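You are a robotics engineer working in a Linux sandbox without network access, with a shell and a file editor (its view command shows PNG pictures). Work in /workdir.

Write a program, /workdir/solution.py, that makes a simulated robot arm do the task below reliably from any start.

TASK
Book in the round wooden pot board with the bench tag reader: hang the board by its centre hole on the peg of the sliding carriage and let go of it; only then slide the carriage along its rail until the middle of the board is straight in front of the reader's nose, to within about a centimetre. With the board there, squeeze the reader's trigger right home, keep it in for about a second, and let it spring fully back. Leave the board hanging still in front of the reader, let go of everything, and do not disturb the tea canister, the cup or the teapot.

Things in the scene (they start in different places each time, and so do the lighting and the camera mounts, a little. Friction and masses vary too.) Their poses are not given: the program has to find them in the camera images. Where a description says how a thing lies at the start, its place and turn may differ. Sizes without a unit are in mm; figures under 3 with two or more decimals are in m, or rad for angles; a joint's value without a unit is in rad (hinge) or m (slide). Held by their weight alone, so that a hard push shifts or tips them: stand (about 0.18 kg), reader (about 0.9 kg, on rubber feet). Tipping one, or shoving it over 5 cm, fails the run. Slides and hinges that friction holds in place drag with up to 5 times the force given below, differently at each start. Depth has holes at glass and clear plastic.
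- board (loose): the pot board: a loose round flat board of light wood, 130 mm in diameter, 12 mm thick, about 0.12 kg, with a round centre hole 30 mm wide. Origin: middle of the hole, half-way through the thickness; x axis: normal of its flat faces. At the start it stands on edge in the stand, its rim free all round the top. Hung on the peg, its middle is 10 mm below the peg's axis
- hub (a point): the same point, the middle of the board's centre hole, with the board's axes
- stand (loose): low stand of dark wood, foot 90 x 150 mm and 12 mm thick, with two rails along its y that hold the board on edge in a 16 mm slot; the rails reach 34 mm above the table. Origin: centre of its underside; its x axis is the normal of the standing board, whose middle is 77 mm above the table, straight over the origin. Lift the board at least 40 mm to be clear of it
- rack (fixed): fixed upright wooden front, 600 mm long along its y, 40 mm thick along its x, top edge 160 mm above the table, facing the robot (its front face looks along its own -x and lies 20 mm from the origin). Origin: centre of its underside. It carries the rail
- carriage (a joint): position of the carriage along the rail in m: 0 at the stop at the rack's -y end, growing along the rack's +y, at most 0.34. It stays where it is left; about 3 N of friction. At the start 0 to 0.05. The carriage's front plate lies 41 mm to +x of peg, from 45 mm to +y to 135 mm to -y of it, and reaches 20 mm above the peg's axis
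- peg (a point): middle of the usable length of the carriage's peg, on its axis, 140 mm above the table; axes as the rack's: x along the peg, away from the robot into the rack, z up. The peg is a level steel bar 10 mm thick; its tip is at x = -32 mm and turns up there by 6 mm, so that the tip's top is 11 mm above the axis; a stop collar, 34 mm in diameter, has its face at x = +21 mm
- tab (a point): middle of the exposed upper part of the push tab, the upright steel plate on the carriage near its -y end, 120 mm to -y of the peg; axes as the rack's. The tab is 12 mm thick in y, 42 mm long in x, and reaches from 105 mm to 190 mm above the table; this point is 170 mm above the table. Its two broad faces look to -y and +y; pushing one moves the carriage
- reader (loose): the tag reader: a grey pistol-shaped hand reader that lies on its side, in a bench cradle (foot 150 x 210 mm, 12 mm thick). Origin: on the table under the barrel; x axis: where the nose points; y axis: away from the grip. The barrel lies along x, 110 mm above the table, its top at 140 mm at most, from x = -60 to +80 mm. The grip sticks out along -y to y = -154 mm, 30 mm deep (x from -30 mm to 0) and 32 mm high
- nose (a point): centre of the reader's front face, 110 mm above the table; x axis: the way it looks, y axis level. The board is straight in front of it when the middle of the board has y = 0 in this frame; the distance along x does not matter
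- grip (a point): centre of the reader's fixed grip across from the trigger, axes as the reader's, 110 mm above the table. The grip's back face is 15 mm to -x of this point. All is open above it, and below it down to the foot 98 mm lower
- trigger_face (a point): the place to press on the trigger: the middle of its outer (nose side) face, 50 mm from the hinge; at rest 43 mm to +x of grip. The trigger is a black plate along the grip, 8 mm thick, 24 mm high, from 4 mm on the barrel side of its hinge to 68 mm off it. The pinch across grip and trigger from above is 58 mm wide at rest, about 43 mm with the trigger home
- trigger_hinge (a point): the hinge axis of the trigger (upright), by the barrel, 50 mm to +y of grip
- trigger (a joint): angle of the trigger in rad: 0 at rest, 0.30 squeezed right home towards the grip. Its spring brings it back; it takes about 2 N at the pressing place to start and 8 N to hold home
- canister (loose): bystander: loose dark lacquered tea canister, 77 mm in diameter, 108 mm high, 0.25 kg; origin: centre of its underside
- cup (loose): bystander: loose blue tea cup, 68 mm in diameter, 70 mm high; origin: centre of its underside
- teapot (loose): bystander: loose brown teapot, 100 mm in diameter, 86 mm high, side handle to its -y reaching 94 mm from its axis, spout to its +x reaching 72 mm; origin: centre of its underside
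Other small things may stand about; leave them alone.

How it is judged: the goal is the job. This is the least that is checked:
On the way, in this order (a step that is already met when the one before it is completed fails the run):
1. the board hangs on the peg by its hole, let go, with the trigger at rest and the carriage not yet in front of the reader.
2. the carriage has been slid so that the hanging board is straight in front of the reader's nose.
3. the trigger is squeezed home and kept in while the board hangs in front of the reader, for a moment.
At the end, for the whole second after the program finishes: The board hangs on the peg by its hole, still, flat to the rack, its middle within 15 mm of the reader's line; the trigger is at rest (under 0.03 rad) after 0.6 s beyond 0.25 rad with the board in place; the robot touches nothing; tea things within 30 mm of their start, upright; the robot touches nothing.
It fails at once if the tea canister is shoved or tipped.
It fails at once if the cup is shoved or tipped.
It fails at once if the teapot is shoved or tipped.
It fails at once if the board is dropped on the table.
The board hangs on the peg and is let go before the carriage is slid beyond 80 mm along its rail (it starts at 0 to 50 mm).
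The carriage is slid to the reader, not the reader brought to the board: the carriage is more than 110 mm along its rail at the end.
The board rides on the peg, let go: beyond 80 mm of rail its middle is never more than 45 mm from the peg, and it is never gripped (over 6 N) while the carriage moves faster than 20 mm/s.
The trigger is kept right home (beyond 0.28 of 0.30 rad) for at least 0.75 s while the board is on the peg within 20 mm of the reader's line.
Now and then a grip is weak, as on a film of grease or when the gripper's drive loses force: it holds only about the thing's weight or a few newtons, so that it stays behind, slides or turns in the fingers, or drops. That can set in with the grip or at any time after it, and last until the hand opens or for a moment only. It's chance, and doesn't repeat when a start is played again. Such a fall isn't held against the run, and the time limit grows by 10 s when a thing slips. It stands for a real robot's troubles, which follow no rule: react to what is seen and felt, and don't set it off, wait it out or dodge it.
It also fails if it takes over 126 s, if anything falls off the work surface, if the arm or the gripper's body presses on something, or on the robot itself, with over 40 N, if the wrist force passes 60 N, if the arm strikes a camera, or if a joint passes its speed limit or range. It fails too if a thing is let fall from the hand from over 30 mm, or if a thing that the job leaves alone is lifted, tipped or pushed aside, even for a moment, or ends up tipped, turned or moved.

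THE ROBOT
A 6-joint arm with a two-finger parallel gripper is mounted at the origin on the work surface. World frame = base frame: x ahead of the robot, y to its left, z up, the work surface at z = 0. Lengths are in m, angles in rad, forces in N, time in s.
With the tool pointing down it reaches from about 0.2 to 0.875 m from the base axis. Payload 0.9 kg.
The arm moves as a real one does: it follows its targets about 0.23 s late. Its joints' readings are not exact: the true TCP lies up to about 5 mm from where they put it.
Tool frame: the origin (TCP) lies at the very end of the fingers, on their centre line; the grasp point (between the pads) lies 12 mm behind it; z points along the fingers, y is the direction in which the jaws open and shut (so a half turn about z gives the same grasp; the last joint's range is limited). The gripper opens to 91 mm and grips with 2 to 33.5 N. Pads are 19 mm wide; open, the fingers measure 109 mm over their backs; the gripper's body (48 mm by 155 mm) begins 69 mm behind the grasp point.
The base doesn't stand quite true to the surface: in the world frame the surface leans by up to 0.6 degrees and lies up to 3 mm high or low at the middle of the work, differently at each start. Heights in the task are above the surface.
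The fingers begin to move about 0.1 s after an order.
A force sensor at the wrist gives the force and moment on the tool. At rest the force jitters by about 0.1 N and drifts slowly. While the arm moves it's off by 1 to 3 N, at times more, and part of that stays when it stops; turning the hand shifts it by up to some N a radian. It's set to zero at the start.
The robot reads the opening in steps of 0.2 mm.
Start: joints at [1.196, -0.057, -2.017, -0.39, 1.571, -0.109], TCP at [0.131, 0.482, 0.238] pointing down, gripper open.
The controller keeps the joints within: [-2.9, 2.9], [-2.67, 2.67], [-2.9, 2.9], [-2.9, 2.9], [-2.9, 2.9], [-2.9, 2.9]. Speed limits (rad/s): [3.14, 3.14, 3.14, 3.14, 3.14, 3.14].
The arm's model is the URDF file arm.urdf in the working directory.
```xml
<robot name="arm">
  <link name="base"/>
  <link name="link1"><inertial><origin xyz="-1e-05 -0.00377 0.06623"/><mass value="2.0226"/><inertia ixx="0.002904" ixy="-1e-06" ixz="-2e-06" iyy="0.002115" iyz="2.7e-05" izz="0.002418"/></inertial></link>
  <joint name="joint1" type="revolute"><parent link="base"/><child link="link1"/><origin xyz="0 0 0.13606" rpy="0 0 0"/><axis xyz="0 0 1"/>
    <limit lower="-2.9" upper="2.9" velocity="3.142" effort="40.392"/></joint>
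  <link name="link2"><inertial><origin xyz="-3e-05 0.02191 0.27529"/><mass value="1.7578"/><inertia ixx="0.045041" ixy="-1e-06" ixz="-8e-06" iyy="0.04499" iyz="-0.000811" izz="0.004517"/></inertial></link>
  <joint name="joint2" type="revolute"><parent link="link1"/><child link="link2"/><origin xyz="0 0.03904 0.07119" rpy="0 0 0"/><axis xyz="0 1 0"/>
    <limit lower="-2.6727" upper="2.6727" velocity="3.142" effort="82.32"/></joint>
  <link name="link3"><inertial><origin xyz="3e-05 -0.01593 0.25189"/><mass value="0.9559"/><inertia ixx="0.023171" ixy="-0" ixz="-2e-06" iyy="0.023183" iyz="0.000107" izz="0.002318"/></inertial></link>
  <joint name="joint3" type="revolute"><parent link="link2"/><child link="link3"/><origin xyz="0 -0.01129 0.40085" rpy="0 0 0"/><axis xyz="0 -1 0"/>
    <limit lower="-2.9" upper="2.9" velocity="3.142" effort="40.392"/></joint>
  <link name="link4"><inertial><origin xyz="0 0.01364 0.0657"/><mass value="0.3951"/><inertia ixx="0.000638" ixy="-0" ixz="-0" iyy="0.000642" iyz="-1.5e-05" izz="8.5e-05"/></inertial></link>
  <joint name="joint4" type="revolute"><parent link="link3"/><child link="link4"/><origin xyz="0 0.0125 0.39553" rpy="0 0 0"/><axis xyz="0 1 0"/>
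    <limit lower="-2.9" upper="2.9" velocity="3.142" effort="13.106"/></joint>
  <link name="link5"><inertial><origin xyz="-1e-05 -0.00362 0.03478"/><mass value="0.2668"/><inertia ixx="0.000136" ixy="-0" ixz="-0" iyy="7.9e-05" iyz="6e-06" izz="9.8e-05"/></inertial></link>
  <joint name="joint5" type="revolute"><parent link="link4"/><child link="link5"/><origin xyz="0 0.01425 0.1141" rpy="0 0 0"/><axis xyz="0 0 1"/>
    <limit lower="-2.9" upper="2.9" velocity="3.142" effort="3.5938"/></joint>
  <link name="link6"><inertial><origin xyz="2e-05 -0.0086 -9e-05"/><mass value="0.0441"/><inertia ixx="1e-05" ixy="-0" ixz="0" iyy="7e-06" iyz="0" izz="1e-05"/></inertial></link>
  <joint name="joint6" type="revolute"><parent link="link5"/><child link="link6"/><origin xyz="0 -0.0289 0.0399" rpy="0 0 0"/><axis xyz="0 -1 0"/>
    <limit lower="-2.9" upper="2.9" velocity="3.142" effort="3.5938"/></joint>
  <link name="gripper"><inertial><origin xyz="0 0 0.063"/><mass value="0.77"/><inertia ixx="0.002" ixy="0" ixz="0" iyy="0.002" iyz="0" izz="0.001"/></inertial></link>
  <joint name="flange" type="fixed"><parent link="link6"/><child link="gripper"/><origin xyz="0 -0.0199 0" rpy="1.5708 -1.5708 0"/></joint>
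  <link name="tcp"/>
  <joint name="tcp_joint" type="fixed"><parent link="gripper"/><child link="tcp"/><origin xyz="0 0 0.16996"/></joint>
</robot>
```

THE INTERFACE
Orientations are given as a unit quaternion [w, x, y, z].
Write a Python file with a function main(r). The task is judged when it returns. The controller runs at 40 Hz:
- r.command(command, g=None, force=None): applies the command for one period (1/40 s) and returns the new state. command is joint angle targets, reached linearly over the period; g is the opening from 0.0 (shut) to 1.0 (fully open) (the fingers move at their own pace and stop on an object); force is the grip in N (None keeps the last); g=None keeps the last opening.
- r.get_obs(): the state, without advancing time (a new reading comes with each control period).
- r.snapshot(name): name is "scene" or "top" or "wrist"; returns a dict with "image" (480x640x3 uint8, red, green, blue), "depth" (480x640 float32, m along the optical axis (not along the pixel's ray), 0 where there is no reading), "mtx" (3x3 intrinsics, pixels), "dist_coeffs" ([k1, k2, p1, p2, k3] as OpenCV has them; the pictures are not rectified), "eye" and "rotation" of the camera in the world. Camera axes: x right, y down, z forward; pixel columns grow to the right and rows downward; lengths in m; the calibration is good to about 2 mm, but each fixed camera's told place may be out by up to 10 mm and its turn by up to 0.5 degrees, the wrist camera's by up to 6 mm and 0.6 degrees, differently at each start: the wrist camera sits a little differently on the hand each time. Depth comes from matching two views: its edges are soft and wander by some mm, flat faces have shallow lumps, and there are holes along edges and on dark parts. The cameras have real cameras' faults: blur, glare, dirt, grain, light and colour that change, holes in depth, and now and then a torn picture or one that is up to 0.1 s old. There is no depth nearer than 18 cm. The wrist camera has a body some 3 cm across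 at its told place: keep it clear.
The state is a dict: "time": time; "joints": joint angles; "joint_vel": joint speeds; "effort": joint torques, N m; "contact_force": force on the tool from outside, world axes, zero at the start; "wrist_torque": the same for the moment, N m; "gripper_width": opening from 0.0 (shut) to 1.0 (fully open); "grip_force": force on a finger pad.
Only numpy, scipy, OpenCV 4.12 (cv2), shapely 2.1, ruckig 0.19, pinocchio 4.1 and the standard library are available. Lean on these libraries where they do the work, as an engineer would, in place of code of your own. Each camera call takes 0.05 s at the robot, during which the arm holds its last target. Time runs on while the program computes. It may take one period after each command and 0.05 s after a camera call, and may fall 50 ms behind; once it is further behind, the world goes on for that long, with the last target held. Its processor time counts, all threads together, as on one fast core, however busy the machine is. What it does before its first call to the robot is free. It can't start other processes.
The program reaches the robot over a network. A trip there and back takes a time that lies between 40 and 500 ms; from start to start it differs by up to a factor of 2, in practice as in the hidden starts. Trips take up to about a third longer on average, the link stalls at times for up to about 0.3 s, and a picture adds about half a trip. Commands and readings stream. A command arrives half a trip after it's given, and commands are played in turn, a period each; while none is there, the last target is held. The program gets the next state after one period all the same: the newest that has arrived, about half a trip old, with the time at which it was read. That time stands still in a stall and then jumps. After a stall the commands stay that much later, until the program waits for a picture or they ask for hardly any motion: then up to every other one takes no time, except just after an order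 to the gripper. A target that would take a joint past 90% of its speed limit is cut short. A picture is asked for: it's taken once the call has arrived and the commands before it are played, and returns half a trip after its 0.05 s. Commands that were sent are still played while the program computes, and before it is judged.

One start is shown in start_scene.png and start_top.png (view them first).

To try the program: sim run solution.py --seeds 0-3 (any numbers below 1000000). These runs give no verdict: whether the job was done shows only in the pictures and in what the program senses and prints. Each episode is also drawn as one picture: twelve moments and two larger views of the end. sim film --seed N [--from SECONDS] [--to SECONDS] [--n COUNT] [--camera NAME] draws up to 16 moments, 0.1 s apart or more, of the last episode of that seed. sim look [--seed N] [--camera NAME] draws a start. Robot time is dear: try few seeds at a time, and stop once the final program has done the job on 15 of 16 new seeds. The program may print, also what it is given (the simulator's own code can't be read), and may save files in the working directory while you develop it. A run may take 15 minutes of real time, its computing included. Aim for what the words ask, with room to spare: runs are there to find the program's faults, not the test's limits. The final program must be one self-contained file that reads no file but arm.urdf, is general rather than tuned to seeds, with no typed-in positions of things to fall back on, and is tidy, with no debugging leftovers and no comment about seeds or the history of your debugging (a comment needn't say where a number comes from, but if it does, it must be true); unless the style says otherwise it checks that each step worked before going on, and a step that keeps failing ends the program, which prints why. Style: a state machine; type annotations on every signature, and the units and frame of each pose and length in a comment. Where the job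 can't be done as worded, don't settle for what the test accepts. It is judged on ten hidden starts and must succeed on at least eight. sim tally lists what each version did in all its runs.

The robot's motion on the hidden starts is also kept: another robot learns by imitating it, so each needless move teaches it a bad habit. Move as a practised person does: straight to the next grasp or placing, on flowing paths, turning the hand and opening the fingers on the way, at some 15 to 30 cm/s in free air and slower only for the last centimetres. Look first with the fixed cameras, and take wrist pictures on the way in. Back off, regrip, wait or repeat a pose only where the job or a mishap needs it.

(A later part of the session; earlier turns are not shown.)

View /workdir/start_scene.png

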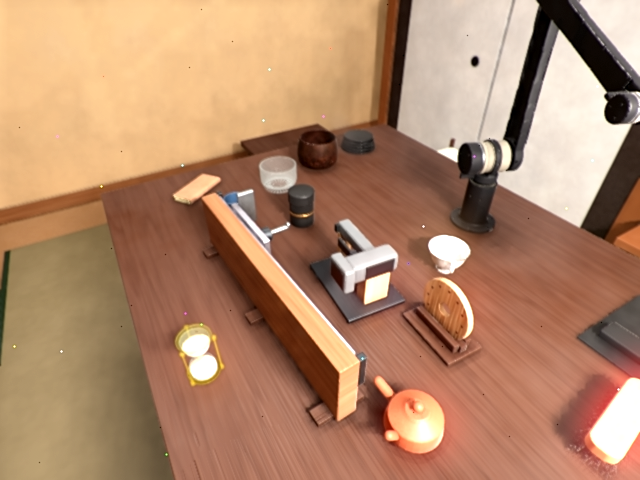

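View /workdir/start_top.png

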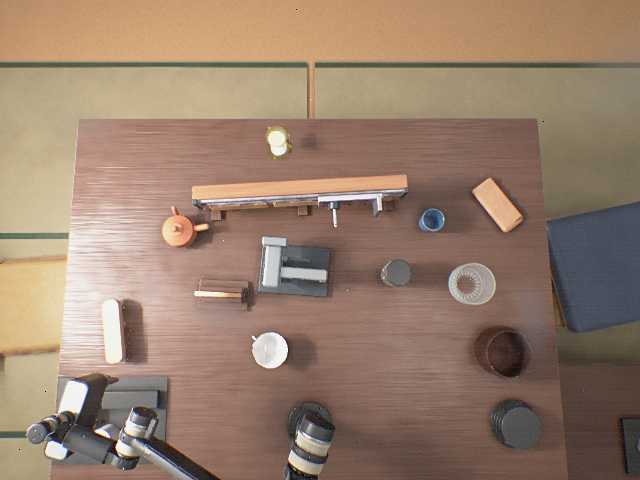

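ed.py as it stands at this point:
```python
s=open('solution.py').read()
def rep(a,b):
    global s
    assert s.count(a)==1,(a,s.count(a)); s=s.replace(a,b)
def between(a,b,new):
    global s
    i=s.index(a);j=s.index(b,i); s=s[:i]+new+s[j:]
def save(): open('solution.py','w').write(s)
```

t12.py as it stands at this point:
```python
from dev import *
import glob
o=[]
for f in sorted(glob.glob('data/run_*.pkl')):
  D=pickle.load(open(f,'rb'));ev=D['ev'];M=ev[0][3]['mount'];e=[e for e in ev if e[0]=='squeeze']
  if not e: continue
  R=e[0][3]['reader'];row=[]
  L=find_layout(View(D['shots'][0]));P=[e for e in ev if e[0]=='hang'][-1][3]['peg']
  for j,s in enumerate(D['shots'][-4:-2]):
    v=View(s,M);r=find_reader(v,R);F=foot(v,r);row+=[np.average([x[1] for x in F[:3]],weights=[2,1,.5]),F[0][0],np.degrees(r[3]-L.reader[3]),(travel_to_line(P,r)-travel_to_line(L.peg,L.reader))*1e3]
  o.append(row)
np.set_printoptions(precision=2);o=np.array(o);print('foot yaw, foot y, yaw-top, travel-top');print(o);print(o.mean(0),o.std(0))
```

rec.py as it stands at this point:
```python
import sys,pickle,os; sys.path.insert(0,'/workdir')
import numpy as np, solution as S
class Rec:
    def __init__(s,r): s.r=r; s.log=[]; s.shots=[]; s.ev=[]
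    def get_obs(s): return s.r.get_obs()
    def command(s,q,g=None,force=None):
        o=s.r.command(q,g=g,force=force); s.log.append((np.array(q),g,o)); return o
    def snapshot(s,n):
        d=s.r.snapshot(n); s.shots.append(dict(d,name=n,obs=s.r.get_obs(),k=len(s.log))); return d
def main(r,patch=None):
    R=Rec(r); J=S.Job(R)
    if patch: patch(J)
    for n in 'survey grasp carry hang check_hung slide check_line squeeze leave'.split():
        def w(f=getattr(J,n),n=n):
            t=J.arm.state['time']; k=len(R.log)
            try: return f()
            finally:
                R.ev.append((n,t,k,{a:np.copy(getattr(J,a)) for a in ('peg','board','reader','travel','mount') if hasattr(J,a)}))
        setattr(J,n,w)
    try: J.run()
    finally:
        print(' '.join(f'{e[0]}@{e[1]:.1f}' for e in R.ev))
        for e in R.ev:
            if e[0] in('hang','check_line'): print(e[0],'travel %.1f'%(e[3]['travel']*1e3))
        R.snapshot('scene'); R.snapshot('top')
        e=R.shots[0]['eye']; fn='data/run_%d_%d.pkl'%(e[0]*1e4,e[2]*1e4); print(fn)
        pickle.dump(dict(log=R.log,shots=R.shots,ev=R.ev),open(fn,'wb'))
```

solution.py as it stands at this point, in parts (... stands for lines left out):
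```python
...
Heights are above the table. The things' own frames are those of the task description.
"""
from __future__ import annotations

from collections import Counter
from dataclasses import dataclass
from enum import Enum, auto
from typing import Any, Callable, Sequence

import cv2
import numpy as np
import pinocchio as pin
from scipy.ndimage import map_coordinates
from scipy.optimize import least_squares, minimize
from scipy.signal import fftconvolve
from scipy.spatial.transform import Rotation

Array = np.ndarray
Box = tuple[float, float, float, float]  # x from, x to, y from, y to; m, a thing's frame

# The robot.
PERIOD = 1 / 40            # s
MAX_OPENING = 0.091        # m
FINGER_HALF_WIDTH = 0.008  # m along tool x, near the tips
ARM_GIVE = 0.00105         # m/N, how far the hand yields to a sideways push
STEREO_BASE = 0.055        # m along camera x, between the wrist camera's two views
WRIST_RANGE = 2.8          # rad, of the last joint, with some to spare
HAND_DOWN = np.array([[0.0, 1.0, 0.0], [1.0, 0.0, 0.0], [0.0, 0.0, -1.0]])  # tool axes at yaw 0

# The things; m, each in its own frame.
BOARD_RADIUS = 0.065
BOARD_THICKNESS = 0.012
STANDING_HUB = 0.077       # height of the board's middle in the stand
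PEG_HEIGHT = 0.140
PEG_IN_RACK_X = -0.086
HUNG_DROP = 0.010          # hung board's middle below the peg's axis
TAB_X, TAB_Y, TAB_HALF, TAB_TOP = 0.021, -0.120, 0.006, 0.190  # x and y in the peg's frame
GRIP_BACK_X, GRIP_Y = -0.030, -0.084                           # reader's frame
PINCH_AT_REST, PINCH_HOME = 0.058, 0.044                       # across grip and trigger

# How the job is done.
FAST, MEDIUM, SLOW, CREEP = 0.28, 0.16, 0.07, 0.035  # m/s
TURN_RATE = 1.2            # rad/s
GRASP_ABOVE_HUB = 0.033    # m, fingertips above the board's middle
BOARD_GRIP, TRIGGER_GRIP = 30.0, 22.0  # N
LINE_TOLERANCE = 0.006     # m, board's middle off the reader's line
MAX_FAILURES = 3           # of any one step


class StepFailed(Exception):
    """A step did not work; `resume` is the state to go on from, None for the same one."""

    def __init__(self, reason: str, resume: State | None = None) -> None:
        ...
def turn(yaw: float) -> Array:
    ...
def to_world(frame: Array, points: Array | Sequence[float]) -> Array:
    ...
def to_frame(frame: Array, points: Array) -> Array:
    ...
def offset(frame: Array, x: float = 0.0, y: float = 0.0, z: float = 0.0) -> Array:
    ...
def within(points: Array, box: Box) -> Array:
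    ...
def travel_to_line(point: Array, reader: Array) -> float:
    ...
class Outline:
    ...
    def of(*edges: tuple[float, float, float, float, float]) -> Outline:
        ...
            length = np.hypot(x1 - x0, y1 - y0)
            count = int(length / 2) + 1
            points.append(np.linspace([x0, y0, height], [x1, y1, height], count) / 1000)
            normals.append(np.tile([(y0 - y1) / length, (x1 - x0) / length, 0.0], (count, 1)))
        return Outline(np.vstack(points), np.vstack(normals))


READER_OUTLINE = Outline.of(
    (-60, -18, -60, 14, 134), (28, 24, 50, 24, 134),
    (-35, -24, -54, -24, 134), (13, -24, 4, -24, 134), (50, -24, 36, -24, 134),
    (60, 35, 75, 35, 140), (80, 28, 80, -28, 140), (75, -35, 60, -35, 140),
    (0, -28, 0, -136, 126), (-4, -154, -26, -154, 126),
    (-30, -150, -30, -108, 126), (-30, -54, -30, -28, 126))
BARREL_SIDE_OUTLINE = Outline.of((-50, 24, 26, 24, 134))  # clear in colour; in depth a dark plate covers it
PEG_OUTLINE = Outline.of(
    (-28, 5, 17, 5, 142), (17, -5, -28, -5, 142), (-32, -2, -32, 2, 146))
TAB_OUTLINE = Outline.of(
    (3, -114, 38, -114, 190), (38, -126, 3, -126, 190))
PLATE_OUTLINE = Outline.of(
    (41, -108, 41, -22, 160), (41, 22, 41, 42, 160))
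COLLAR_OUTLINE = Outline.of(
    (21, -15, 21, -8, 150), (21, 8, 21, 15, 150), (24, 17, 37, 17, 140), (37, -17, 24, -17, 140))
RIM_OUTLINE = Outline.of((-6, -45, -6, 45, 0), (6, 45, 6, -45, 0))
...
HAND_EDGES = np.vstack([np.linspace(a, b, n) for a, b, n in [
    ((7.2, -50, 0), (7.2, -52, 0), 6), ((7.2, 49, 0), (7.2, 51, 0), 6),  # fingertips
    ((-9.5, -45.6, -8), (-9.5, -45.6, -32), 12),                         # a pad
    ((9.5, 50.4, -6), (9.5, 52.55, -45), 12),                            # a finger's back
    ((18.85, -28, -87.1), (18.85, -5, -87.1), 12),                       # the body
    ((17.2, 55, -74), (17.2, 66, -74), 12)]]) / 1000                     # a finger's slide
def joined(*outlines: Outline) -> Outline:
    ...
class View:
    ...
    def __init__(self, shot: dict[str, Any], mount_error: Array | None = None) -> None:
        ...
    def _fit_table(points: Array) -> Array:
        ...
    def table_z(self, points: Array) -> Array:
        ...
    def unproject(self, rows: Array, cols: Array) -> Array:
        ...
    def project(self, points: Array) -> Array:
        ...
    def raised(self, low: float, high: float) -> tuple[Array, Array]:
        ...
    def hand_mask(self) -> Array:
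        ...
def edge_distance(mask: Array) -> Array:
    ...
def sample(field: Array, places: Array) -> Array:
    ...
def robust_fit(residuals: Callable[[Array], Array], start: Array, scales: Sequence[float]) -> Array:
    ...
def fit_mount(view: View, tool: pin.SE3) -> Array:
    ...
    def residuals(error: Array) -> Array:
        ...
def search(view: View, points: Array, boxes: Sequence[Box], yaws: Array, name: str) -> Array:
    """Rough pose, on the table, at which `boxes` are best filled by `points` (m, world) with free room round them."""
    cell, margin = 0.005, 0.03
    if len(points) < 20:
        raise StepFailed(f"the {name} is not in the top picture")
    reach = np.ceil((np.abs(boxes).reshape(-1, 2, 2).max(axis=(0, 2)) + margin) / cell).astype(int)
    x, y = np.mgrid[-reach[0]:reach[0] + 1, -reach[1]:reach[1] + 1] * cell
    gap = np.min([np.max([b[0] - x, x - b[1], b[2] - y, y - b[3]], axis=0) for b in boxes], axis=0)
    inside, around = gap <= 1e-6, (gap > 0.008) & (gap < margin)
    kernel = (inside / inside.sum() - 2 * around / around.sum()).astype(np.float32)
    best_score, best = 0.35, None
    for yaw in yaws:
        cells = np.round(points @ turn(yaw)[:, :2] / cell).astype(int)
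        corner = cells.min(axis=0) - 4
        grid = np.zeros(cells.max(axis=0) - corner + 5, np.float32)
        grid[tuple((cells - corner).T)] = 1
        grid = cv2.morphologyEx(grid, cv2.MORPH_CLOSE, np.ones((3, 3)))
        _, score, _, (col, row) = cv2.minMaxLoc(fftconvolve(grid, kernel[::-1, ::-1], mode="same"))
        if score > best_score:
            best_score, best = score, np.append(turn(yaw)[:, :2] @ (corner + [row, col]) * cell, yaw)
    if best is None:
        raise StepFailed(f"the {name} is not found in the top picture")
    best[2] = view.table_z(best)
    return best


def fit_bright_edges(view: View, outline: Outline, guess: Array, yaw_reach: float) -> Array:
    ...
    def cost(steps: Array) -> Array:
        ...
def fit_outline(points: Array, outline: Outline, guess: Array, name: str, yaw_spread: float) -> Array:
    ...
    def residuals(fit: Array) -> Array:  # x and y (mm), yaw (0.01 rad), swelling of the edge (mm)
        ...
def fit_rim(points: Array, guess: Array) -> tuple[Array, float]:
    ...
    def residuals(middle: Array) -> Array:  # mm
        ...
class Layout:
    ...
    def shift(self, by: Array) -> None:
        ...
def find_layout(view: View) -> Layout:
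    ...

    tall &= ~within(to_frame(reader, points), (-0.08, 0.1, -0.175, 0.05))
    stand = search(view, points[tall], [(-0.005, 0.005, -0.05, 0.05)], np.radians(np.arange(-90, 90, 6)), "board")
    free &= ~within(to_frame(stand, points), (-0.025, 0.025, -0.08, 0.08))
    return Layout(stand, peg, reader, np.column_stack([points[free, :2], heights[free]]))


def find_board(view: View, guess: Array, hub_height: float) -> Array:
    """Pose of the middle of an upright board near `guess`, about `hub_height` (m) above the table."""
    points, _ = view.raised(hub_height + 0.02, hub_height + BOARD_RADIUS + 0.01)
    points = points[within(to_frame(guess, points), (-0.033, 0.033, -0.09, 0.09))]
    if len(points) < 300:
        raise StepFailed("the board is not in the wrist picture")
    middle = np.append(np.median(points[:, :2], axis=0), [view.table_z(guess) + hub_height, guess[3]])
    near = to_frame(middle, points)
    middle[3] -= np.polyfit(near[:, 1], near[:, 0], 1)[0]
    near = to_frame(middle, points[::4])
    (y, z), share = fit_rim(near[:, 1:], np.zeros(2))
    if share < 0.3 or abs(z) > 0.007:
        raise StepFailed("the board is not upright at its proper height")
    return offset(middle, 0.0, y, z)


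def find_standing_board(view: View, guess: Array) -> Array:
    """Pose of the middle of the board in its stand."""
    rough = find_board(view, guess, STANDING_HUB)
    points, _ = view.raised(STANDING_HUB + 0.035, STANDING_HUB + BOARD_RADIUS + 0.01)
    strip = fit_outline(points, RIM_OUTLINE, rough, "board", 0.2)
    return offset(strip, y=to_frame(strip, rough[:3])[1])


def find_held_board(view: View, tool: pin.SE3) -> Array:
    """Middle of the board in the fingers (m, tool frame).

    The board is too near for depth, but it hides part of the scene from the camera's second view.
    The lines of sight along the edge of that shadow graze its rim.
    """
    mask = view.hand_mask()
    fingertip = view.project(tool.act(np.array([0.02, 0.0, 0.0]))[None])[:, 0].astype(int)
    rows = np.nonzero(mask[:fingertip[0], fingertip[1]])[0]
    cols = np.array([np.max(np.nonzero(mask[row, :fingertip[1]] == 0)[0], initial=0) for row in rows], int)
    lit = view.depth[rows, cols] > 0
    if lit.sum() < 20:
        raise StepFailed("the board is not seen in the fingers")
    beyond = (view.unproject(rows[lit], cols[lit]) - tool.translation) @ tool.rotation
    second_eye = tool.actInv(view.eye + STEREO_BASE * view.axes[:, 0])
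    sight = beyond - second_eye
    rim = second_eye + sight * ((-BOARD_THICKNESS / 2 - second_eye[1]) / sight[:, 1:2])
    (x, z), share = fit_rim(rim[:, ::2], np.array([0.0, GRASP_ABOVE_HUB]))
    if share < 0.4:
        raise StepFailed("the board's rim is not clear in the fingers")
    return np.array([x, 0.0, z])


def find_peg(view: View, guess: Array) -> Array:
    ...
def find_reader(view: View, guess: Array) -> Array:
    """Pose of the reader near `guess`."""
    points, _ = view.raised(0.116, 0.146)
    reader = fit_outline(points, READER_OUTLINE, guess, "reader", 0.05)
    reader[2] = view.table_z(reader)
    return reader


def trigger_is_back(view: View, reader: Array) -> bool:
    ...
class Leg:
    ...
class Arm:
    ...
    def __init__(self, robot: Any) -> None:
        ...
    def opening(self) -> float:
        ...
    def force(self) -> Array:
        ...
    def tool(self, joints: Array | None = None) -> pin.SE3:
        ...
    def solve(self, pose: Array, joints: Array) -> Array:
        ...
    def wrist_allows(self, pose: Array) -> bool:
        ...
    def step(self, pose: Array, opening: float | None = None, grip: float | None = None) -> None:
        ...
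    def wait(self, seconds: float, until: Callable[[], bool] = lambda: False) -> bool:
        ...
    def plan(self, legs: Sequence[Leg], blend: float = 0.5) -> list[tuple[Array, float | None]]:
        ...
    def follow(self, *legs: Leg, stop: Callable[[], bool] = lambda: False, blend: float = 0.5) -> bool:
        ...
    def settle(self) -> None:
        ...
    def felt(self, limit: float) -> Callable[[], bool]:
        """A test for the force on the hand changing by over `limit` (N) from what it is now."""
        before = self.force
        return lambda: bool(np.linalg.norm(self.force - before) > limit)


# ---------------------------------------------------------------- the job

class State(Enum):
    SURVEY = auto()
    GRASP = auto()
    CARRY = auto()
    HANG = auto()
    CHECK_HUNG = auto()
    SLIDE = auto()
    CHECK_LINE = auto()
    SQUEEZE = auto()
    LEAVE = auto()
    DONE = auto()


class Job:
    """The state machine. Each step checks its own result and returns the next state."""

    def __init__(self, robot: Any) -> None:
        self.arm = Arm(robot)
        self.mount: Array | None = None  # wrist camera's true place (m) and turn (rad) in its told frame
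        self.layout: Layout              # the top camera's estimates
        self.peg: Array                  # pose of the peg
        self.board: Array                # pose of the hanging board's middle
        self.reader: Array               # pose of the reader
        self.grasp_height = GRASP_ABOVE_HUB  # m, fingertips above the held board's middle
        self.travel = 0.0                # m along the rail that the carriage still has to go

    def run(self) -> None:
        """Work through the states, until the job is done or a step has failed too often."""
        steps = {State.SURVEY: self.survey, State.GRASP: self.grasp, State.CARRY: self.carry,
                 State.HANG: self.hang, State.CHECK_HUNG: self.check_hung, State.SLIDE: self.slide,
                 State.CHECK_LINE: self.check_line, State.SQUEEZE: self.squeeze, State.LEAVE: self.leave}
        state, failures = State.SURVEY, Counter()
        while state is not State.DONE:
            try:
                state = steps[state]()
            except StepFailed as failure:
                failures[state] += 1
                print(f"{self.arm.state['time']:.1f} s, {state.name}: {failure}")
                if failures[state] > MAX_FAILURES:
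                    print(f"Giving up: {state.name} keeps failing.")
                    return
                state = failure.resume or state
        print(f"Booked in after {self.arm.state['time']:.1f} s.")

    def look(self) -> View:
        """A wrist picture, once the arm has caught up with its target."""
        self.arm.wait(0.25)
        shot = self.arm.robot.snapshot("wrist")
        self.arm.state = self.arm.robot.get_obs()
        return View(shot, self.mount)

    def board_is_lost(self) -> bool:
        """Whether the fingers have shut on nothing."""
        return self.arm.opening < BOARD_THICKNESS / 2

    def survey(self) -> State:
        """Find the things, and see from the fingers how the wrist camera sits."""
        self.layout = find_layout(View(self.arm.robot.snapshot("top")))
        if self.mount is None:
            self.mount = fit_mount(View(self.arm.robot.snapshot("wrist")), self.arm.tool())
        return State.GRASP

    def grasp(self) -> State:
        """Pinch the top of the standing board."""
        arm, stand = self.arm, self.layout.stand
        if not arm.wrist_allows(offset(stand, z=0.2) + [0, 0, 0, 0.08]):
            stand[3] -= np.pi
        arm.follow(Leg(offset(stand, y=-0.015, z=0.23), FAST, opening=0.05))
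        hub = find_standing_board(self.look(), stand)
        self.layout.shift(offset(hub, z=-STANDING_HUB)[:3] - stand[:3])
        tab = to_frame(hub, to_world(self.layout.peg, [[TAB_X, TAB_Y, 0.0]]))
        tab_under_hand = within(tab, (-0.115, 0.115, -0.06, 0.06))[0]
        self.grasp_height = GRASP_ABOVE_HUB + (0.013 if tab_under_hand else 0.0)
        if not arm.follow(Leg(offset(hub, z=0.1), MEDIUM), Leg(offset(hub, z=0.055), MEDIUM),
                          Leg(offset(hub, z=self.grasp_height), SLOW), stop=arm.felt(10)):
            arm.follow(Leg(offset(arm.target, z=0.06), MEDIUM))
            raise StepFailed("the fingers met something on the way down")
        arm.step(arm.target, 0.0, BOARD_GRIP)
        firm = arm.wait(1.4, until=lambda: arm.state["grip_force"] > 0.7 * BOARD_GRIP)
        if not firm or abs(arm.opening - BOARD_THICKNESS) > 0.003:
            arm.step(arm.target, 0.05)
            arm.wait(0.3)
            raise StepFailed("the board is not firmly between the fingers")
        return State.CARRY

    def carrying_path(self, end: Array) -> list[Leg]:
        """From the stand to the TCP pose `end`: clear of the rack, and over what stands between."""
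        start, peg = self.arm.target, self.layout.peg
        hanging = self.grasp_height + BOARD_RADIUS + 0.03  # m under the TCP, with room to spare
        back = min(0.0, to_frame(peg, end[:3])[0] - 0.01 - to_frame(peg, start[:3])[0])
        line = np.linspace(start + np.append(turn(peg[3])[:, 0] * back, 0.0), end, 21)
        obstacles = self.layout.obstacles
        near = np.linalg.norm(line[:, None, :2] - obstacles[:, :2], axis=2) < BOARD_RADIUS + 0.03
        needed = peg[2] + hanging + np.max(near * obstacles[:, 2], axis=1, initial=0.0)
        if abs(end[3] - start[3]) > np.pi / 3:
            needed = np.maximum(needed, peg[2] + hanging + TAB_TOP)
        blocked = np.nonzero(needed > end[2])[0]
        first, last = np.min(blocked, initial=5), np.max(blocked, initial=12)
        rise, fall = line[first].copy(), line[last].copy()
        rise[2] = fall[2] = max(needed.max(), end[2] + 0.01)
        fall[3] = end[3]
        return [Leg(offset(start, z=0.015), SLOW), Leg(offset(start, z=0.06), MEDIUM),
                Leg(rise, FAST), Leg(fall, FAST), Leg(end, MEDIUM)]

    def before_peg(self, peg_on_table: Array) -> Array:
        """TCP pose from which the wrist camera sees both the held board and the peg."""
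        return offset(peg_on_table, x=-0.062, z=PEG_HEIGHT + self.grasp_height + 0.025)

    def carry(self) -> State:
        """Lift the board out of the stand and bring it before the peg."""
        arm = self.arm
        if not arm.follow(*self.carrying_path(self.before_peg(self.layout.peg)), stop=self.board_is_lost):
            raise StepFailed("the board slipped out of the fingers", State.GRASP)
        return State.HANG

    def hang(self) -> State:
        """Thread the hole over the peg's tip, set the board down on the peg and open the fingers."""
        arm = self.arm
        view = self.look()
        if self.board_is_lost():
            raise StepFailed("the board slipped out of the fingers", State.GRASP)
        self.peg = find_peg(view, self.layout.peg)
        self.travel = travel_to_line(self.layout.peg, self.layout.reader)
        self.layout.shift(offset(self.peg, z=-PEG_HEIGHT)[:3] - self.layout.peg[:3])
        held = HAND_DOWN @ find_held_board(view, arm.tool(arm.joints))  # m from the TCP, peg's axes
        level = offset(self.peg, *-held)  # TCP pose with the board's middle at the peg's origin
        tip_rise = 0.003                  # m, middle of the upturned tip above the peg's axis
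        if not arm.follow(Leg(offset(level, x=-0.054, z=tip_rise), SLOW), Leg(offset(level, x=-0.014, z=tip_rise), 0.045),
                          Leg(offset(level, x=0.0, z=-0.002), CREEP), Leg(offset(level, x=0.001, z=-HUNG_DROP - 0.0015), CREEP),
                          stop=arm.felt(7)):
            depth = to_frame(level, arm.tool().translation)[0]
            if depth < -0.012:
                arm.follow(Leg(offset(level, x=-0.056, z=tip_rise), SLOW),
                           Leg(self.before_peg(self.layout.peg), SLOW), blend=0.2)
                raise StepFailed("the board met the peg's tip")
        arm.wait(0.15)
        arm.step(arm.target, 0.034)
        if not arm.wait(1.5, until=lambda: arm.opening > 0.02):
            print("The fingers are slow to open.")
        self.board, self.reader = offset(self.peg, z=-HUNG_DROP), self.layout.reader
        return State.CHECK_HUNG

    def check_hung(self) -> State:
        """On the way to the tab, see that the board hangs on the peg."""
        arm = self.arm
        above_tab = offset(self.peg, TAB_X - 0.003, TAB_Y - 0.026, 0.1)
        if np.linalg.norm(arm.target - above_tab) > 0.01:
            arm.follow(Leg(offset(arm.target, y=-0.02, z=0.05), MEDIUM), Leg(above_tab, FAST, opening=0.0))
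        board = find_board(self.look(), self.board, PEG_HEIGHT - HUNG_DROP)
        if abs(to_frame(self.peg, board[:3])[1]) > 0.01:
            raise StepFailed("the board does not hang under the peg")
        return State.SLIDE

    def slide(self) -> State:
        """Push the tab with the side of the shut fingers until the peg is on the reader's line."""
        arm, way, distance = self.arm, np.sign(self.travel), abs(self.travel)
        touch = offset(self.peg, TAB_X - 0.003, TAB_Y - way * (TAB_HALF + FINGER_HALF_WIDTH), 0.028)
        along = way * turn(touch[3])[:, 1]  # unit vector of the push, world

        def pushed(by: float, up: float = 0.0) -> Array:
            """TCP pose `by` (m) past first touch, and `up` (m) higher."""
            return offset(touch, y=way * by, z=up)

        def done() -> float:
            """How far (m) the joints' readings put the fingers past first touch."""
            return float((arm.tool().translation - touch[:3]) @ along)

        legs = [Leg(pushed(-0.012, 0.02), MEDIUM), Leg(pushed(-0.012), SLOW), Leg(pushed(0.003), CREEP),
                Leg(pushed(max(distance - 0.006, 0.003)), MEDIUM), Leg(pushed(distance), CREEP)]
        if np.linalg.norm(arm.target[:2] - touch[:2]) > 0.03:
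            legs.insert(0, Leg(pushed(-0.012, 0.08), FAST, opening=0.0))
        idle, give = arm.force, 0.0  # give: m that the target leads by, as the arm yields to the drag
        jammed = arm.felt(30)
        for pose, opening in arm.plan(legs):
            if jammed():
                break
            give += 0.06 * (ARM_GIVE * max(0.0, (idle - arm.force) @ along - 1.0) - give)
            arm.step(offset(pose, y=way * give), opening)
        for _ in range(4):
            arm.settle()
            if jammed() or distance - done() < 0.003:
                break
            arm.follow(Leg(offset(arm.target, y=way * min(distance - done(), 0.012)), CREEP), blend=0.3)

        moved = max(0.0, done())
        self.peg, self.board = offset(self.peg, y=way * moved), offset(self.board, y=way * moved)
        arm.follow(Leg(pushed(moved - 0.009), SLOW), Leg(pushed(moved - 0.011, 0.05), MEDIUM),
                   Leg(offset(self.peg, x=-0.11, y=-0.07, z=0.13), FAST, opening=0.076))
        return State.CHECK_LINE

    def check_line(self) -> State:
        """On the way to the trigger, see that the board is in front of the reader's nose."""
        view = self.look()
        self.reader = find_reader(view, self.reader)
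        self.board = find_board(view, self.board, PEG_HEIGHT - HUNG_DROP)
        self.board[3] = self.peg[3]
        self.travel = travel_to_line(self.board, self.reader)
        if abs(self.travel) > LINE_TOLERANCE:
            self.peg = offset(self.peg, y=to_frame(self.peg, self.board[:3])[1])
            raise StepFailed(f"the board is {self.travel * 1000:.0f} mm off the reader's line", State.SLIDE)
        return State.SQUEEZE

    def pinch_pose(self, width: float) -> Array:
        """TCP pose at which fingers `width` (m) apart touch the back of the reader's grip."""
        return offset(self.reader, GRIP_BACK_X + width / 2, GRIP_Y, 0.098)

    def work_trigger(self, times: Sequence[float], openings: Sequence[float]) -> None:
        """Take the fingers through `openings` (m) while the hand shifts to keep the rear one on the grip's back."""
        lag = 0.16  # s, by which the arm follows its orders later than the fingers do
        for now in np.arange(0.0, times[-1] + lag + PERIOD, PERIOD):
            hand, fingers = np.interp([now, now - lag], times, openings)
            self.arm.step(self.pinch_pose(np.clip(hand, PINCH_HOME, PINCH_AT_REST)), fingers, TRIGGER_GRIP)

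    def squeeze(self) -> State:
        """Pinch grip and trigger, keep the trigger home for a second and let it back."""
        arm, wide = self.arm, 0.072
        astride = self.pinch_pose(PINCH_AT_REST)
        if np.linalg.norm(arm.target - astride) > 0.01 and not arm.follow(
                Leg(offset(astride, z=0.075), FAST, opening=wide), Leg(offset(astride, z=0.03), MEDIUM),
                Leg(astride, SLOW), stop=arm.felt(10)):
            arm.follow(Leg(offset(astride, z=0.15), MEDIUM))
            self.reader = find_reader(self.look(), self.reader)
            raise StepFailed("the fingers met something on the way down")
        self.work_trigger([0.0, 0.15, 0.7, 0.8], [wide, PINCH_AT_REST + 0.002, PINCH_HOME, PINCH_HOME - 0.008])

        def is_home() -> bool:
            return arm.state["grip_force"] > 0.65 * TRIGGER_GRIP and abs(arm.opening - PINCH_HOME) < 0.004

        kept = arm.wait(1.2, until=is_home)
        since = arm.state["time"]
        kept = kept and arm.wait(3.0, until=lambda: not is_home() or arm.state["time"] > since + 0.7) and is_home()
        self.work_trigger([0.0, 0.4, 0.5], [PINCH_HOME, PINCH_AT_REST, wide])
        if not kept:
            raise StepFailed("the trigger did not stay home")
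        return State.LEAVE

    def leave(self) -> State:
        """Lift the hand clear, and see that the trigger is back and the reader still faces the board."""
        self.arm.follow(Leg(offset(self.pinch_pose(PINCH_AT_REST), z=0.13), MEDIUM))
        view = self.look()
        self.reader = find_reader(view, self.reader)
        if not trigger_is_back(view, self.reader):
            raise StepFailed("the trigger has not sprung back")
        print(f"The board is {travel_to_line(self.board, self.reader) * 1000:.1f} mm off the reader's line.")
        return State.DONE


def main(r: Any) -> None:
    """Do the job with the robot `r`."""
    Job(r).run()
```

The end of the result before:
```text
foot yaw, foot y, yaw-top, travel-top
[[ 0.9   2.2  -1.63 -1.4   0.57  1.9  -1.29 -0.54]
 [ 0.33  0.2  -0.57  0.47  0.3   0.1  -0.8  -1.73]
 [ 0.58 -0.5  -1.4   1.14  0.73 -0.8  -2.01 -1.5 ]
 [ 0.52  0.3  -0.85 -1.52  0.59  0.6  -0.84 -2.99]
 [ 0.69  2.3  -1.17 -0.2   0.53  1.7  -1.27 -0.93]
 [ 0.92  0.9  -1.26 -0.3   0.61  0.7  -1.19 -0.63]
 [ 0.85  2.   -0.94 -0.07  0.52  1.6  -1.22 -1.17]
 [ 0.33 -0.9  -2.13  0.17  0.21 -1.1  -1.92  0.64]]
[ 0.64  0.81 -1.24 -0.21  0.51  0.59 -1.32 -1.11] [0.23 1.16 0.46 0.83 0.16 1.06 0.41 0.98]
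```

```bash
cd /workdir; python3 - <<'E'
from ed import *
between("READER_OUTLINE = ","PEG_OUTLINE = ",'''READER_OUTLINE = Outline.of(
    (28, 24, 50, 24, 134), (-35, -24, -54, -24, 134), (13, -24, 4, -24, 134), (50, -24, 36, -24, 134),
    (60, 35, 75, 35, 140), (75, -35, 60, -35, 140),
    (0, -28, 0, -136, 126), (-30, -150, -30, -108, 126), (-30, -54, -30, -28, 126))
SIDE_PLATE_OUTLINE = Outline.of((-44, 26, 20, 26, 130))   # the dark plate on the barrel, seen in depth
BARREL_SIDE_OUTLINE = Outline.of((-50, 24, 26, 24, 134))  # the barrel's edge beside it, seen in colour
''')
rep("fit_outline(points, READER_OUTLINE,","fit_outline(points, joined(READER_OUTLINE, SIDE_PLATE_OUTLINE),")
save()
E
python3 t12.py; python3 t5.py | head -20
```

```text
foot yaw, foot y, yaw-top, travel-top
[[ 0.4   2.2  -1.67 -0.92  0.33  1.4  -1.57 -0.29]
 [ 0.22 -0.1  -0.41  1.92 -0.05 -0.1  -0.43  0.33]
 [ 0.39 -0.9  -1.66  1.22  0.15 -0.9  -1.88 -0.54]
 [ 0.38 -0.1  -1.31 -1.88  0.07  0.4  -0.92 -2.42]
 [ 0.49  2.1  -1.32  0.07  0.13  1.6  -1.21 -0.23]
 [ 0.58  0.9  -1.32  0.36  0.33  0.4  -1.28  0.17]
 [ 0.5   2.   -1.06  0.37  0.25  1.4  -1.4  -0.6 ]
 [-0.19 -0.7  -2.02  0.5  -0.13 -1.2  -1.96  0.89]]
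[ 0.34  0.68 -1.35  0.2   0.13  0.37 -1.33 -0.34] [0.23 1.21 0.45 1.11 0.16 1.   0.47 0.91]
0 [ 503.5 -252.     1.6   30. ] [619.3 -52.2   1.3   3.1] [429.1 169.    5.1  -0.6] 219.6 [ 4.1 -1.4  1. ] 0.42 0.04
0 [ 501.2 -253.     1.7   24. ] [619.3 -52.2   1.6   3.1] [429.1 169.    5.2  -0.6] 219.6 [ 4.1 -1.4  1. ] 0.5 0.04
1 [462.2 275.9  10.1 -24. ] [584.1 -99.5   7.2  -3.6] [469.6  98.1   8.8   4.1] 207.2 [-1.5 -2.1  1.5] 0.27 0.14
1 [464.2 280.4  10.1 -24. ] [584.  -99.5   7.3  -3.5] [469.6  98.1   8.7   4.1] 207.1 [-1.5 -2.1  1.5] 0.46 0.14
2 [ 568.8 -247.1   -2.1   12. ] [615.8 -23.4  -3.8  -3.5] [427.8 207.8  -1.6  -5.7] 211.4 [ 1.1  3.7 -3.8] 0.3 0.13
2 [ 564.  -247.4   -2.2    6. ] [615.9 -23.4  -4.   -3.5] [427.6 207.7  -1.7  -5.6] 211.8 [ 1.1  3.7 -3.8] 0.42 0.13
3 [359.1 314.3  -2.3   6. ] [ 612.2 -102.9   -5.7   -1.7] [447.   51.   -4.6  -7.2] 132.6 [-0.7  5.2 -0.9] 0.29 0.06
3 [359.1 314.3  -2.2   6. ] [ 612.2 -102.9   -5.7   -2.1] [446.9  51.   -4.6  -7.2] 132.5 [-0.7  5.2 -0.9] 0.42 0.06
4 [517.6 388.   10.  -24. ] [604.4  -6.2   8.5  -3.2] [474.5 169.4   8.   -7.1] 158.6 [-0.  -3.3 -0.6] 0.27 0.05
4 [515.5 381.1  10.  -12. ] [604.4  -6.2   8.4  -3.1] [474.5 169.6   8.   -7.2] 158.5 [-0.  -3.3 -0.6] 0.5 0.05
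5 [457.3 289.4  -1.1   6. ] [596.9 -57.5   1.1   0.3] [460.8  89.1  -0.6  -5.2] 134.3 [0.5 0.5 3.1] 0.32 0.04
5 [457.8 284.4  -1.    6. ] [597.  -57.5   1.2   0.5] [460.8  89.1  -0.5  -5.2] 134.5 [0.5 0.5 3.1] 0.43 0.04
6 [393.5 360.1   4.3  36. ] [562.8  -8.    3.8  -0.9] [433.4 177.8   4.8  -1.7] 181.9 [-1.3 -0.5  4.7] 0.29 0.05
6 [383.6 365.2   4.3  36. ] [562.4  -8.    3.8  -0.6] [433.3 177.7   4.7  -1.7] 181.8 [-1.3 -0.5  4.7] 0.44 0.05
7 [ 512.8 -328.8   -7.   -12. ] [533.8  33.1  -3.   -1.8] [393.7 247.6  -4.3   6.7] 231.9 [2.4 0.7 1.6] 0.33 0.04
7 [ 509.5 -330.8   -7.1  -24. ] [533.8  33.1  -2.9  -1.7] [393.8 247.5  -4.1   6.7] 231.7 [2.4 0.7 1.6] 0.41 0.04
8 [304.4 308.5   2.1   6. ] [621.7 -83.6   1.    2. ] [483.  131.9   1.6  -1.4] 212.4 [ 2.8 -1.1  1.8] 0.27 0.06
8 [305.  310.    2.2   0. ] [621.7 -83.6   1.1   2.1] [482.9 131.8   1.7  -1.4] 212.3 [ 2.8 -1.1  1.8] 0.47 0.06
9 [416.5 345.5   3.8 -24. ] [605.3 -10.4   3.6   1.4] [474.5 127.5   4.4   7.7] 155.1 [-1.6 -0.5  2.7] 0.35 0.04
9 [414.5 338.    3.9 -30. ] [605.4 -10.7   3.6   1.4] [474.1 127.5   4.4   7.8] 155.9 [-1.6 -0.5  2.7] 0.44 0.04
```

```bash
cd /workdir; python3 - <<'E'
from ed import *
rep("from typing import Any, Callable, Sequence","from typing import Any, Callable, Sequence, TypeVar")
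rep("Array = np.ndarray\n","Array = np.ndarray\nFound = TypeVar(\"Found\")\n")
between("def find_board(","def find_held_board(",'''def find_board(view: View, guess: Array, hub_height: float, slack: float = 0.007) -> Array:
    """Pose of the middle of an upright board near `guess`, `hub_height` +- `slack` (m) above the table."""
    points, _ = view.raised(hub_height + 0.02, hub_height + BOARD_RADIUS + slack)
    points = points[within(to_frame(guess, points), (-0.033, 0.033, -0.09, 0.09))]
    if len(points) < 300:
        raise StepFailed("the board is not in the wrist picture")
    middle = np.append(np.median(points[:, :2], axis=0), [view.table_z(guess) + hub_height, guess[3]])
    near = to_frame(middle, points)
    middle[3] -= np.polyfit(near[:, 1], near[:, 0], 1)[0]
    near = to_frame(middle, points[::4])
    (y, z), share = fit_rim(near[:, 1:], np.zeros(2))
    if share < 0.3 or abs(z) > slack:
        raise StepFailed("the board is not upright at its proper height")
    return offset(middle, 0.0, y, z)


def find_standing_board(view: View, guess: Array) -> Array:
    """Pose of the middle of the board, on edge in its stand or on the table."""
    rough = find_board(view, guess, STANDING_HUB, slack=0.016)
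    hub_height = rough[2] - view.table_z(rough)
    points, _ = view.raised(hub_height + 0.035, hub_height + BOARD_RADIUS + 0.01)
    strip = fit_outline(points, RIM_OUTLINE, rough, "board", 0.2)
    return offset(strip, y=to_frame(strip, rough[:3])[1])


''')
between("class State(Enum)","    def carrying_path(",'''class State(Enum):
    SURVEY = auto()
    REACH = auto()
    PINCH = auto()
    CARRY = auto()
    HANG = auto()
    RELEASE = auto()
    CHECK_HUNG = auto()
    SLIDE = auto()
    CHECK_LINE = auto()
    SQUEEZE = auto()
    LEAVE = auto()
    STAND_BACK = auto()  # only when the board has been lost
    DONE = auto()


class Job:
    """The state machine. Each step checks its own result and returns the next state."""

    def __init__(self, robot: Any) -> None:
        self.arm = Arm(robot)
        self.home = self.arm.target      # TCP pose at the start, out of the top camera's way
        self.mount: Array | None = None  # wrist camera's true place (m) and turn (rad) in its told frame
        self.layout: Layout              # the top camera's estimates
        self.peg: Array                  # pose of the peg
        self.board: Array                # pose of the hanging board's middle
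        self.reader: Array               # pose of the reader
        self.grasp_height = GRASP_ABOVE_HUB  # m, fingertips above the held board's middle
        self.travel = 0.0                # m along the rail that the carriage still has to go

    def run(self) -> None:
        """Work through the states, until the job is done or a step has failed too often."""
        steps = {State.SURVEY: self.survey, State.REACH: self.reach, State.PINCH: self.pinch,
                 State.CARRY: self.carry, State.HANG: self.hang, State.RELEASE: self.release,
                 State.CHECK_HUNG: self.check_hung, State.SLIDE: self.slide, State.CHECK_LINE: self.check_line,
                 State.SQUEEZE: self.squeeze, State.LEAVE: self.leave, State.STAND_BACK: self.stand_back}
        state, failures = State.SURVEY, Counter()
        while state is not State.DONE:
            try:
                state = steps[state]()
            except StepFailed as failure:
                failures[state] += 1
                print(f"{self.arm.state['time']:.1f} s, {state.name}: {failure}")
                if failures[state] > MAX_FAILURES:
                    print(f"Giving up: {state.name} keeps failing, because {failure}.")
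                    return
                state = failure.resume or state
        print(f"Booked in after {self.arm.state['time']:.1f} s.")

    def look(self, find: Callable[[View], Found], otherwise: State | None = None) -> Found:
        """What `find` makes of a wrist picture taken at rest; a picture that does not serve is retaken once."""
        def attempt() -> Found:
            shot = self.arm.robot.snapshot("wrist")
            self.arm.state = self.arm.robot.get_obs()
            return find(View(shot, self.mount))

        self.arm.wait(0.25)
        try:
            return attempt()
        except StepFailed as failure:
            print(f"Looking again: {failure}")
        try:
            return attempt()
        except StepFailed as failure:
            raise StepFailed(str(failure), failure.resume or otherwise) from None

    def board_is_lost(self) -> bool:
        """Whether the fingers have shut on nothing."""
        return self.arm.opening < BOARD_THICKNESS / 2

    def grip_is_firm(self) -> bool:
        """Whether the pads press on the board about as hard as ordered."""
        return self.arm.state["grip_force"] > 0.7 * BOARD_GRIP

    def survey(self) -> State:
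        """Find the things, and see from the fingers how the wrist camera sits."""
        self.layout = find_layout(View(self.arm.robot.snapshot("top")))
        if self.mount is None:
            self.mount = fit_mount(View(self.arm.robot.snapshot("wrist")), self.arm.tool())
        return State.REACH

    def stand_back(self) -> State:
        """Get out of the top camera's way, so that it can look for the board."""
        above = self.arm.target.copy()
        above[2] = max(above[2], self.home[2])
        self.arm.follow(Leg(above, MEDIUM), Leg(self.home, FAST))
        self.arm.wait(0.25)
        return State.SURVEY

    def reach(self) -> State:
        """Bring the open fingers down astride the top of the standing board."""
        arm, stand = self.arm, self.layout.stand
        if not arm.wrist_allows(offset(stand, z=0.2) + [0, 0, 0, 0.08]):
            stand[3] -= np.pi
        arm.follow(Leg(offset(stand, y=-0.015, z=0.23), FAST, opening=BOARD_OPENING))
        hub, table_z = self.look(lambda view: (find_standing_board(view, stand), view.table_z(stand)),
                                 otherwise=State.STAND_BACK)
        self.layout.shift(np.append(hub[:2], table_z) - stand[:3])
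        stand[3] = hub[3]
        tab = to_frame(hub, to_world(self.layout.peg, [[TAB_X, TAB_Y, 0.0]]))
        tab_under_hand = within(tab, (-0.115, 0.115, -0.06, 0.06))[0]
        self.grasp_height = GRASP_ABOVE_HUB + (0.013 if tab_under_hand else 0.0)
        if not arm.follow(Leg(offset(hub, z=0.1), MEDIUM), Leg(offset(hub, z=0.055), MEDIUM),
                          Leg(offset(hub, z=self.grasp_height), SLOW), stop=arm.felt(10)):
            arm.follow(Leg(offset(hub, z=0.1), MEDIUM), blend=0.2)
            raise StepFailed("the fingers met something on the way down")
        return State.PINCH

    def open_on_board(self) -> bool:
        """Open the fingers off the board; whether they have opened."""
        self.arm.step(self.arm.target, RELEASE_OPENING)
        return self.arm.wait(1.5, until=lambda: self.arm.opening > BOARD_THICKNESS + 0.008)

    def pinch(self) -> State:
        """Shut the fingers on the board."""
        arm = self.arm
        arm.step(arm.target, 0.0, BOARD_GRIP)
        firm = arm.wait(1.2, until=self.grip_is_firm)
        if abs(arm.opening - BOARD_THICKNESS) > 0.003:
            self.open_on_board()
            arm.follow(Leg(offset(arm.target, z=0.06), MEDIUM))
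            raise StepFailed("the board is not between the fingers", State.REACH)
        if not firm:
            self.open_on_board()
            raise StepFailed("the grip is weak")
        return State.CARRY

''')
between("    def carry(self)","    def slide(self)",'''    def carry(self) -> State:
        """Lift the board out of the stand and bring it before the peg."""
        arm, start = self.arm, self.arm.target

        def weak_in_slot() -> bool:
            return not self.grip_is_firm() and arm.target[2] < start[2] + 0.02

        if arm.follow(*self.carrying_path(self.before_peg()), stop=lambda: weak_in_slot() or self.board_is_lost()):
            return State.HANG
        if weak_in_slot():
            arm.follow(Leg(start, SLOW), blend=0.2)
            self.open_on_board()
            raise StepFailed("the grip went weak in the stand", State.PINCH)
        over_stand = np.linalg.norm(arm.tool().translation[:2] - start[:2]) < 0.04
        raise StepFailed("the board slipped out of the fingers", State.REACH if over_stand else State.STAND_BACK)

    def hang(self) -> State:
        """Thread the hole over the peg's tip and set the board down on the peg."""
        arm, layout = self.arm, self.layout

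        def peg_and_board(view: View) -> tuple[Array, Array]:
            if self.board_is_lost():
                raise StepFailed("the board slipped out of the fingers", State.STAND_BACK)
            return find_peg(view, layout.peg), find_held_board(view, arm.tool())

        self.peg, held = self.look(peg_and_board)
        layout.shift(offset(self.peg, z=-PEG_HEIGHT)[:3] - layout.peg[:3])
        self.board, self.reader = offset(self.peg, z=-HUNG_DROP), layout.reader
        self.travel = travel_to_line(layout.peg, layout.reader)

        level = offset(self.peg, *-(HAND_DOWN @ held))  # TCP pose with the board's middle at the peg's origin
        before_tip = offset(level, x=-0.054, z=TIP_RISE)
        touched = arm.felt(4.5)
        threaded = arm.follow(
            Leg(before_tip, SLOW), Leg(offset(level, x=-0.014, z=TIP_RISE), 0.045),
            Leg(offset(level, z=-0.002), CREEP), Leg(offset(level, x=0.001, z=-HUNG_DROP - 0.0015), CREEP),
            stop=lambda: touched() or abs(arm.opening - BOARD_THICKNESS) > 0.002)
        if not threaded and to_frame(level, arm.tool().translation)[0] < -0.016:
            arm.follow(Leg(before_tip, MEDIUM), Leg(self.before_peg(), SLOW), blend=0.2)
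            raise StepFailed("the board did not pass the peg's tip")
        arm.wait(0.15)
        return State.RELEASE

    def release(self) -> State:
        """Let go of the board."""
        if not self.open_on_board():
            raise StepFailed("the fingers do not open")
        return State.CHECK_HUNG

    def find_hung_board(self, view: View) -> Array:
        """Pose of the hanging board's middle, with the rail's axes."""
        board = np.append(find_board(view, self.board, PEG_HEIGHT - HUNG_DROP)[:3], self.peg[3])
        if abs(to_frame(self.peg, board[:3])[0]) > 0.025:
            raise StepFailed("the board is not on the peg")
        return board

    def note_board(self, board: Array) -> None:
        """Take the board's place along the rail as the peg's, and work out what is left to slide."""
        self.board = board
        self.peg = offset(self.peg, y=to_frame(self.peg, board[:3])[1])
        self.travel = travel_to_line(board, self.reader)

    def check_hung(self) -> State:
        """On the way to the tab, see that the board hangs on the peg."""
        self.arm.follow(Leg(offset(self.arm.target, y=-0.02, z=0.05), MEDIUM),
                        Leg(offset(self.peg, TAB_X - 0.003, TAB_Y - 0.026, 0.1), FAST, opening=0.0))
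        self.look(self.find_hung_board, otherwise=State.STAND_BACK)
        return State.SLIDE

''')
rep('''    def before_peg(self, peg_on_table: Array) -> Array:''','''    def before_peg(self) -> Array:''')
rep("offset(peg_on_table, x=-0.062","offset(self.layout.peg, x=-0.062")
between("    def check_line(","    def pinch_pose(",'''    def check_line(self) -> State:
        """On the way to the trigger, see that the board is in front of the reader's nose."""
        self.reader, board = self.look(lambda view: (find_reader(view, self.reader), self.find_hung_board(view)))
        self.note_board(board)
        if abs(self.travel) > LINE_TOLERANCE:
            raise StepFailed(f"the board is {self.travel * 1000:.0f} mm off the reader's line", State.SLIDE)
        return State.SQUEEZE

''')
between("    def squeeze(","def main(",'''    def squeeze(self) -> State:
        """Pinch grip and trigger, keep the trigger home for a second and let it back."""
        arm, astride = self.arm, self.pinch_pose(PINCH_AT_REST)
        if np.linalg.norm(arm.target - astride) > 0.01 and not arm.follow(
                Leg(offset(astride, z=0.075), FAST), Leg(offset(astride, z=0.03), MEDIUM),
                Leg(astride, SLOW), stop=arm.felt(10)):
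            arm.follow(Leg(offset(astride, z=0.15), MEDIUM), blend=0.3)
            self.reader = self.look(lambda view: find_reader(view, self.reader))
            raise StepFailed("the fingers met something on the way down")
        self.work_trigger([0.0, 0.15, 0.7, 0.8],
                          [TRIGGER_OPENING, PINCH_AT_REST + 0.002, PINCH_HOME, PINCH_HOME - 0.008])
        # The spring takes about half the grip, so a firmer pinch means that the trigger is on its stop.
        home = arm.wait(1.0, until=lambda: arm.state["grip_force"] > 0.7 * TRIGGER_GRIP
                        and abs(arm.opening - PINCH_HOME) < 0.003)
        width, since = arm.opening, arm.state["time"]

        def gave_way() -> bool:
            return arm.opening > width + 0.0005

        if home:
            arm.wait(3.0, until=lambda: gave_way() or arm.state["time"] > since + TRIGGER_HOLD)
        kept = home and not gave_way()
        self.work_trigger([0.0, 0.4, 0.5], [PINCH_HOME, PINCH_AT_REST, TRIGGER_OPENING])
        if not kept:
            arm.wait(0.4)
            raise StepFailed("the trigger did not stay home")
        print(f"The trigger was home, at a pinch of {width * 1000:.1f} mm.")
        return State.LEAVE

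    def leave(self) -> State:
        """Lift the hand clear, and see that the trigger is back and the reader still faces the board."""
        def reader_at_rest(view: View) -> Array:
            reader = find_reader(view, self.reader)
            if not trigger_is_back(view, reader):
                raise StepFailed("the trigger has not sprung back")
            return reader

        self.arm.follow(Leg(offset(self.pinch_pose(PINCH_AT_REST), z=0.13), MEDIUM))
        self.reader = self.look(reader_at_rest)
        self.note_board(self.board)
        report = f"the board is {self.travel * 1000:.1f} mm off the reader's line"
        if abs(self.travel) > 0.01:
            raise StepFailed(report, State.SLIDE)
        print(f"The trigger is back, and {report}.")
        return State.DONE


''')
rep("opening=0.076","opening=TRIGGER_OPENING")
rep("LINE_TOLERANCE =","""BOARD_OPENING, RELEASE_OPENING, TRIGGER_OPENING = 0.042, 0.034, 0.072  # m
TRIGGER_HOLD = 0.7         # s in the readings; the link's and the fingers' delays make it about a second
LINE_TOLERANCE =""")
rep("HUNG_DROP = 0.010 ","TIP_RISE = 0.003           # middle of the peg's upturned tip above its axis\nHUNG_DROP = 0.010 ")
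rep('''f"the {name} is not found in the top picture"''','''f"the {name} is not found standing in the top picture"''')
save()
E
sed -i "s/'survey grasp carry hang check_hung slide check_line squeeze leave'/'survey reach pinch carry hang release check_hung slide check_line squeeze leave stand_back'/" rec.py
cat > inj1.py <<'E'
# fault injection: flipped grasp, shallow grip, wrong hole estimate once, overshoot of the slide, weak pinch
import sys; sys.path.insert(0,'/workdir')
import rec, numpy as np, solution as S
def patch(J):
    w=J.arm.wrist_allows; n={'w':0,'h':0,'s':0,'g':0}
    def wa(p):
        n['w']+=1; return False if n['w']==1 else w(p)
    J.arm.wrist_allows=wa
    S.GRASP_ABOVE_HUB_=S.GRASP_ABOVE_HUB
    f=S.find_held_board
    def fh(v,t):
        h=f(v,t); print('held',h*1e3); n['h']+=1
        return h+[0,0,-.014] if n['h']==1 else h
    S.find_held_board=fh
    sl=J.slide
    def slide():
        n['s']+=1
        if n['s']==1: J.travel+=.012
        return sl()
    J.slide=slide
def main(r): rec.main(r,patch)
E
sim run inj1.py --seeds 1-2
```

```text
seed 1: ran (41.7 s, 0.18 s of it while the program computed)
  peaks (forces smoothed over 0.04 s; joint_speed as a share of its limit): {'wrist_N': 43.98, 'joint_speed': 0.34}
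  printed:
    held [-0.73093543  0.         34.07778403]
    14.9 s, HANG: the board did not pass the peg's tip
    held [-1.70904066  0.         36.98418651]
    27.1 s, CHECK_LINE: the board is -12 mm off the reader's line
    The trigger was home, at a pinch of 44.0 mm.
    The trigger is back, and the board is 1.9 mm off the reader's line.
    Booked in after 39.3 s.
    survey@0.0 reach@0.0 pinch@6.5 carry@7.1 hang@11.6 hang@14.9 release@18.1 check_hung@18.6 slide@20.6 check_line@26.4 slide@27.1 check_line@32.3 squeeze@33.0 leave@37.3
    hang travel 219.6
    hang travel 219.6
    check_line travel -12.2
    check_line travel 2.4
    data/run_3425_12693.pkl
seed 2: ran (39.94 s, 0.38 s of it while the program computed)
  peaks (forces smoothed over 0.04 s; joint_speed as a share of its limit): {'wrist_N': 52.7, 'joint_speed': 0.46}
  printed:
    held [1.75231816e-02 0.00000000e+00 3.27160552e+01]
    15.1 s, HANG: the board did not pass the peg's tip
    held [ 0.69096922  0.         35.99876823]
    25.8 s, CHECK_LINE: the board is -14 mm off the reader's line
    The trigger was home, at a pinch of 43.7 mm.
    The trigger is back, and the board is 5.6 mm off the reader's line.
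    Booked in after 37.5 s.
    survey@0.0 reach@0.0 pinch@6.2 carry@6.8 hang@11.9 hang@15.1 release@18.2 check_hung@18.7 slide@20.6 check_line@25.1 slide@25.8 check_line@30.7 squeeze@31.3 leave@35.6
    hang travel 158.6
    hang travel 158.6
    check_line travel -13.5
    check_line travel 4.9
    data/run_3446_12769.pkl
seed 1 drawn, picture: /workdir/pics/film_24_1.png
seed 2 drawn, picture: /workdir/pics/film_24_2.png
2 run
```

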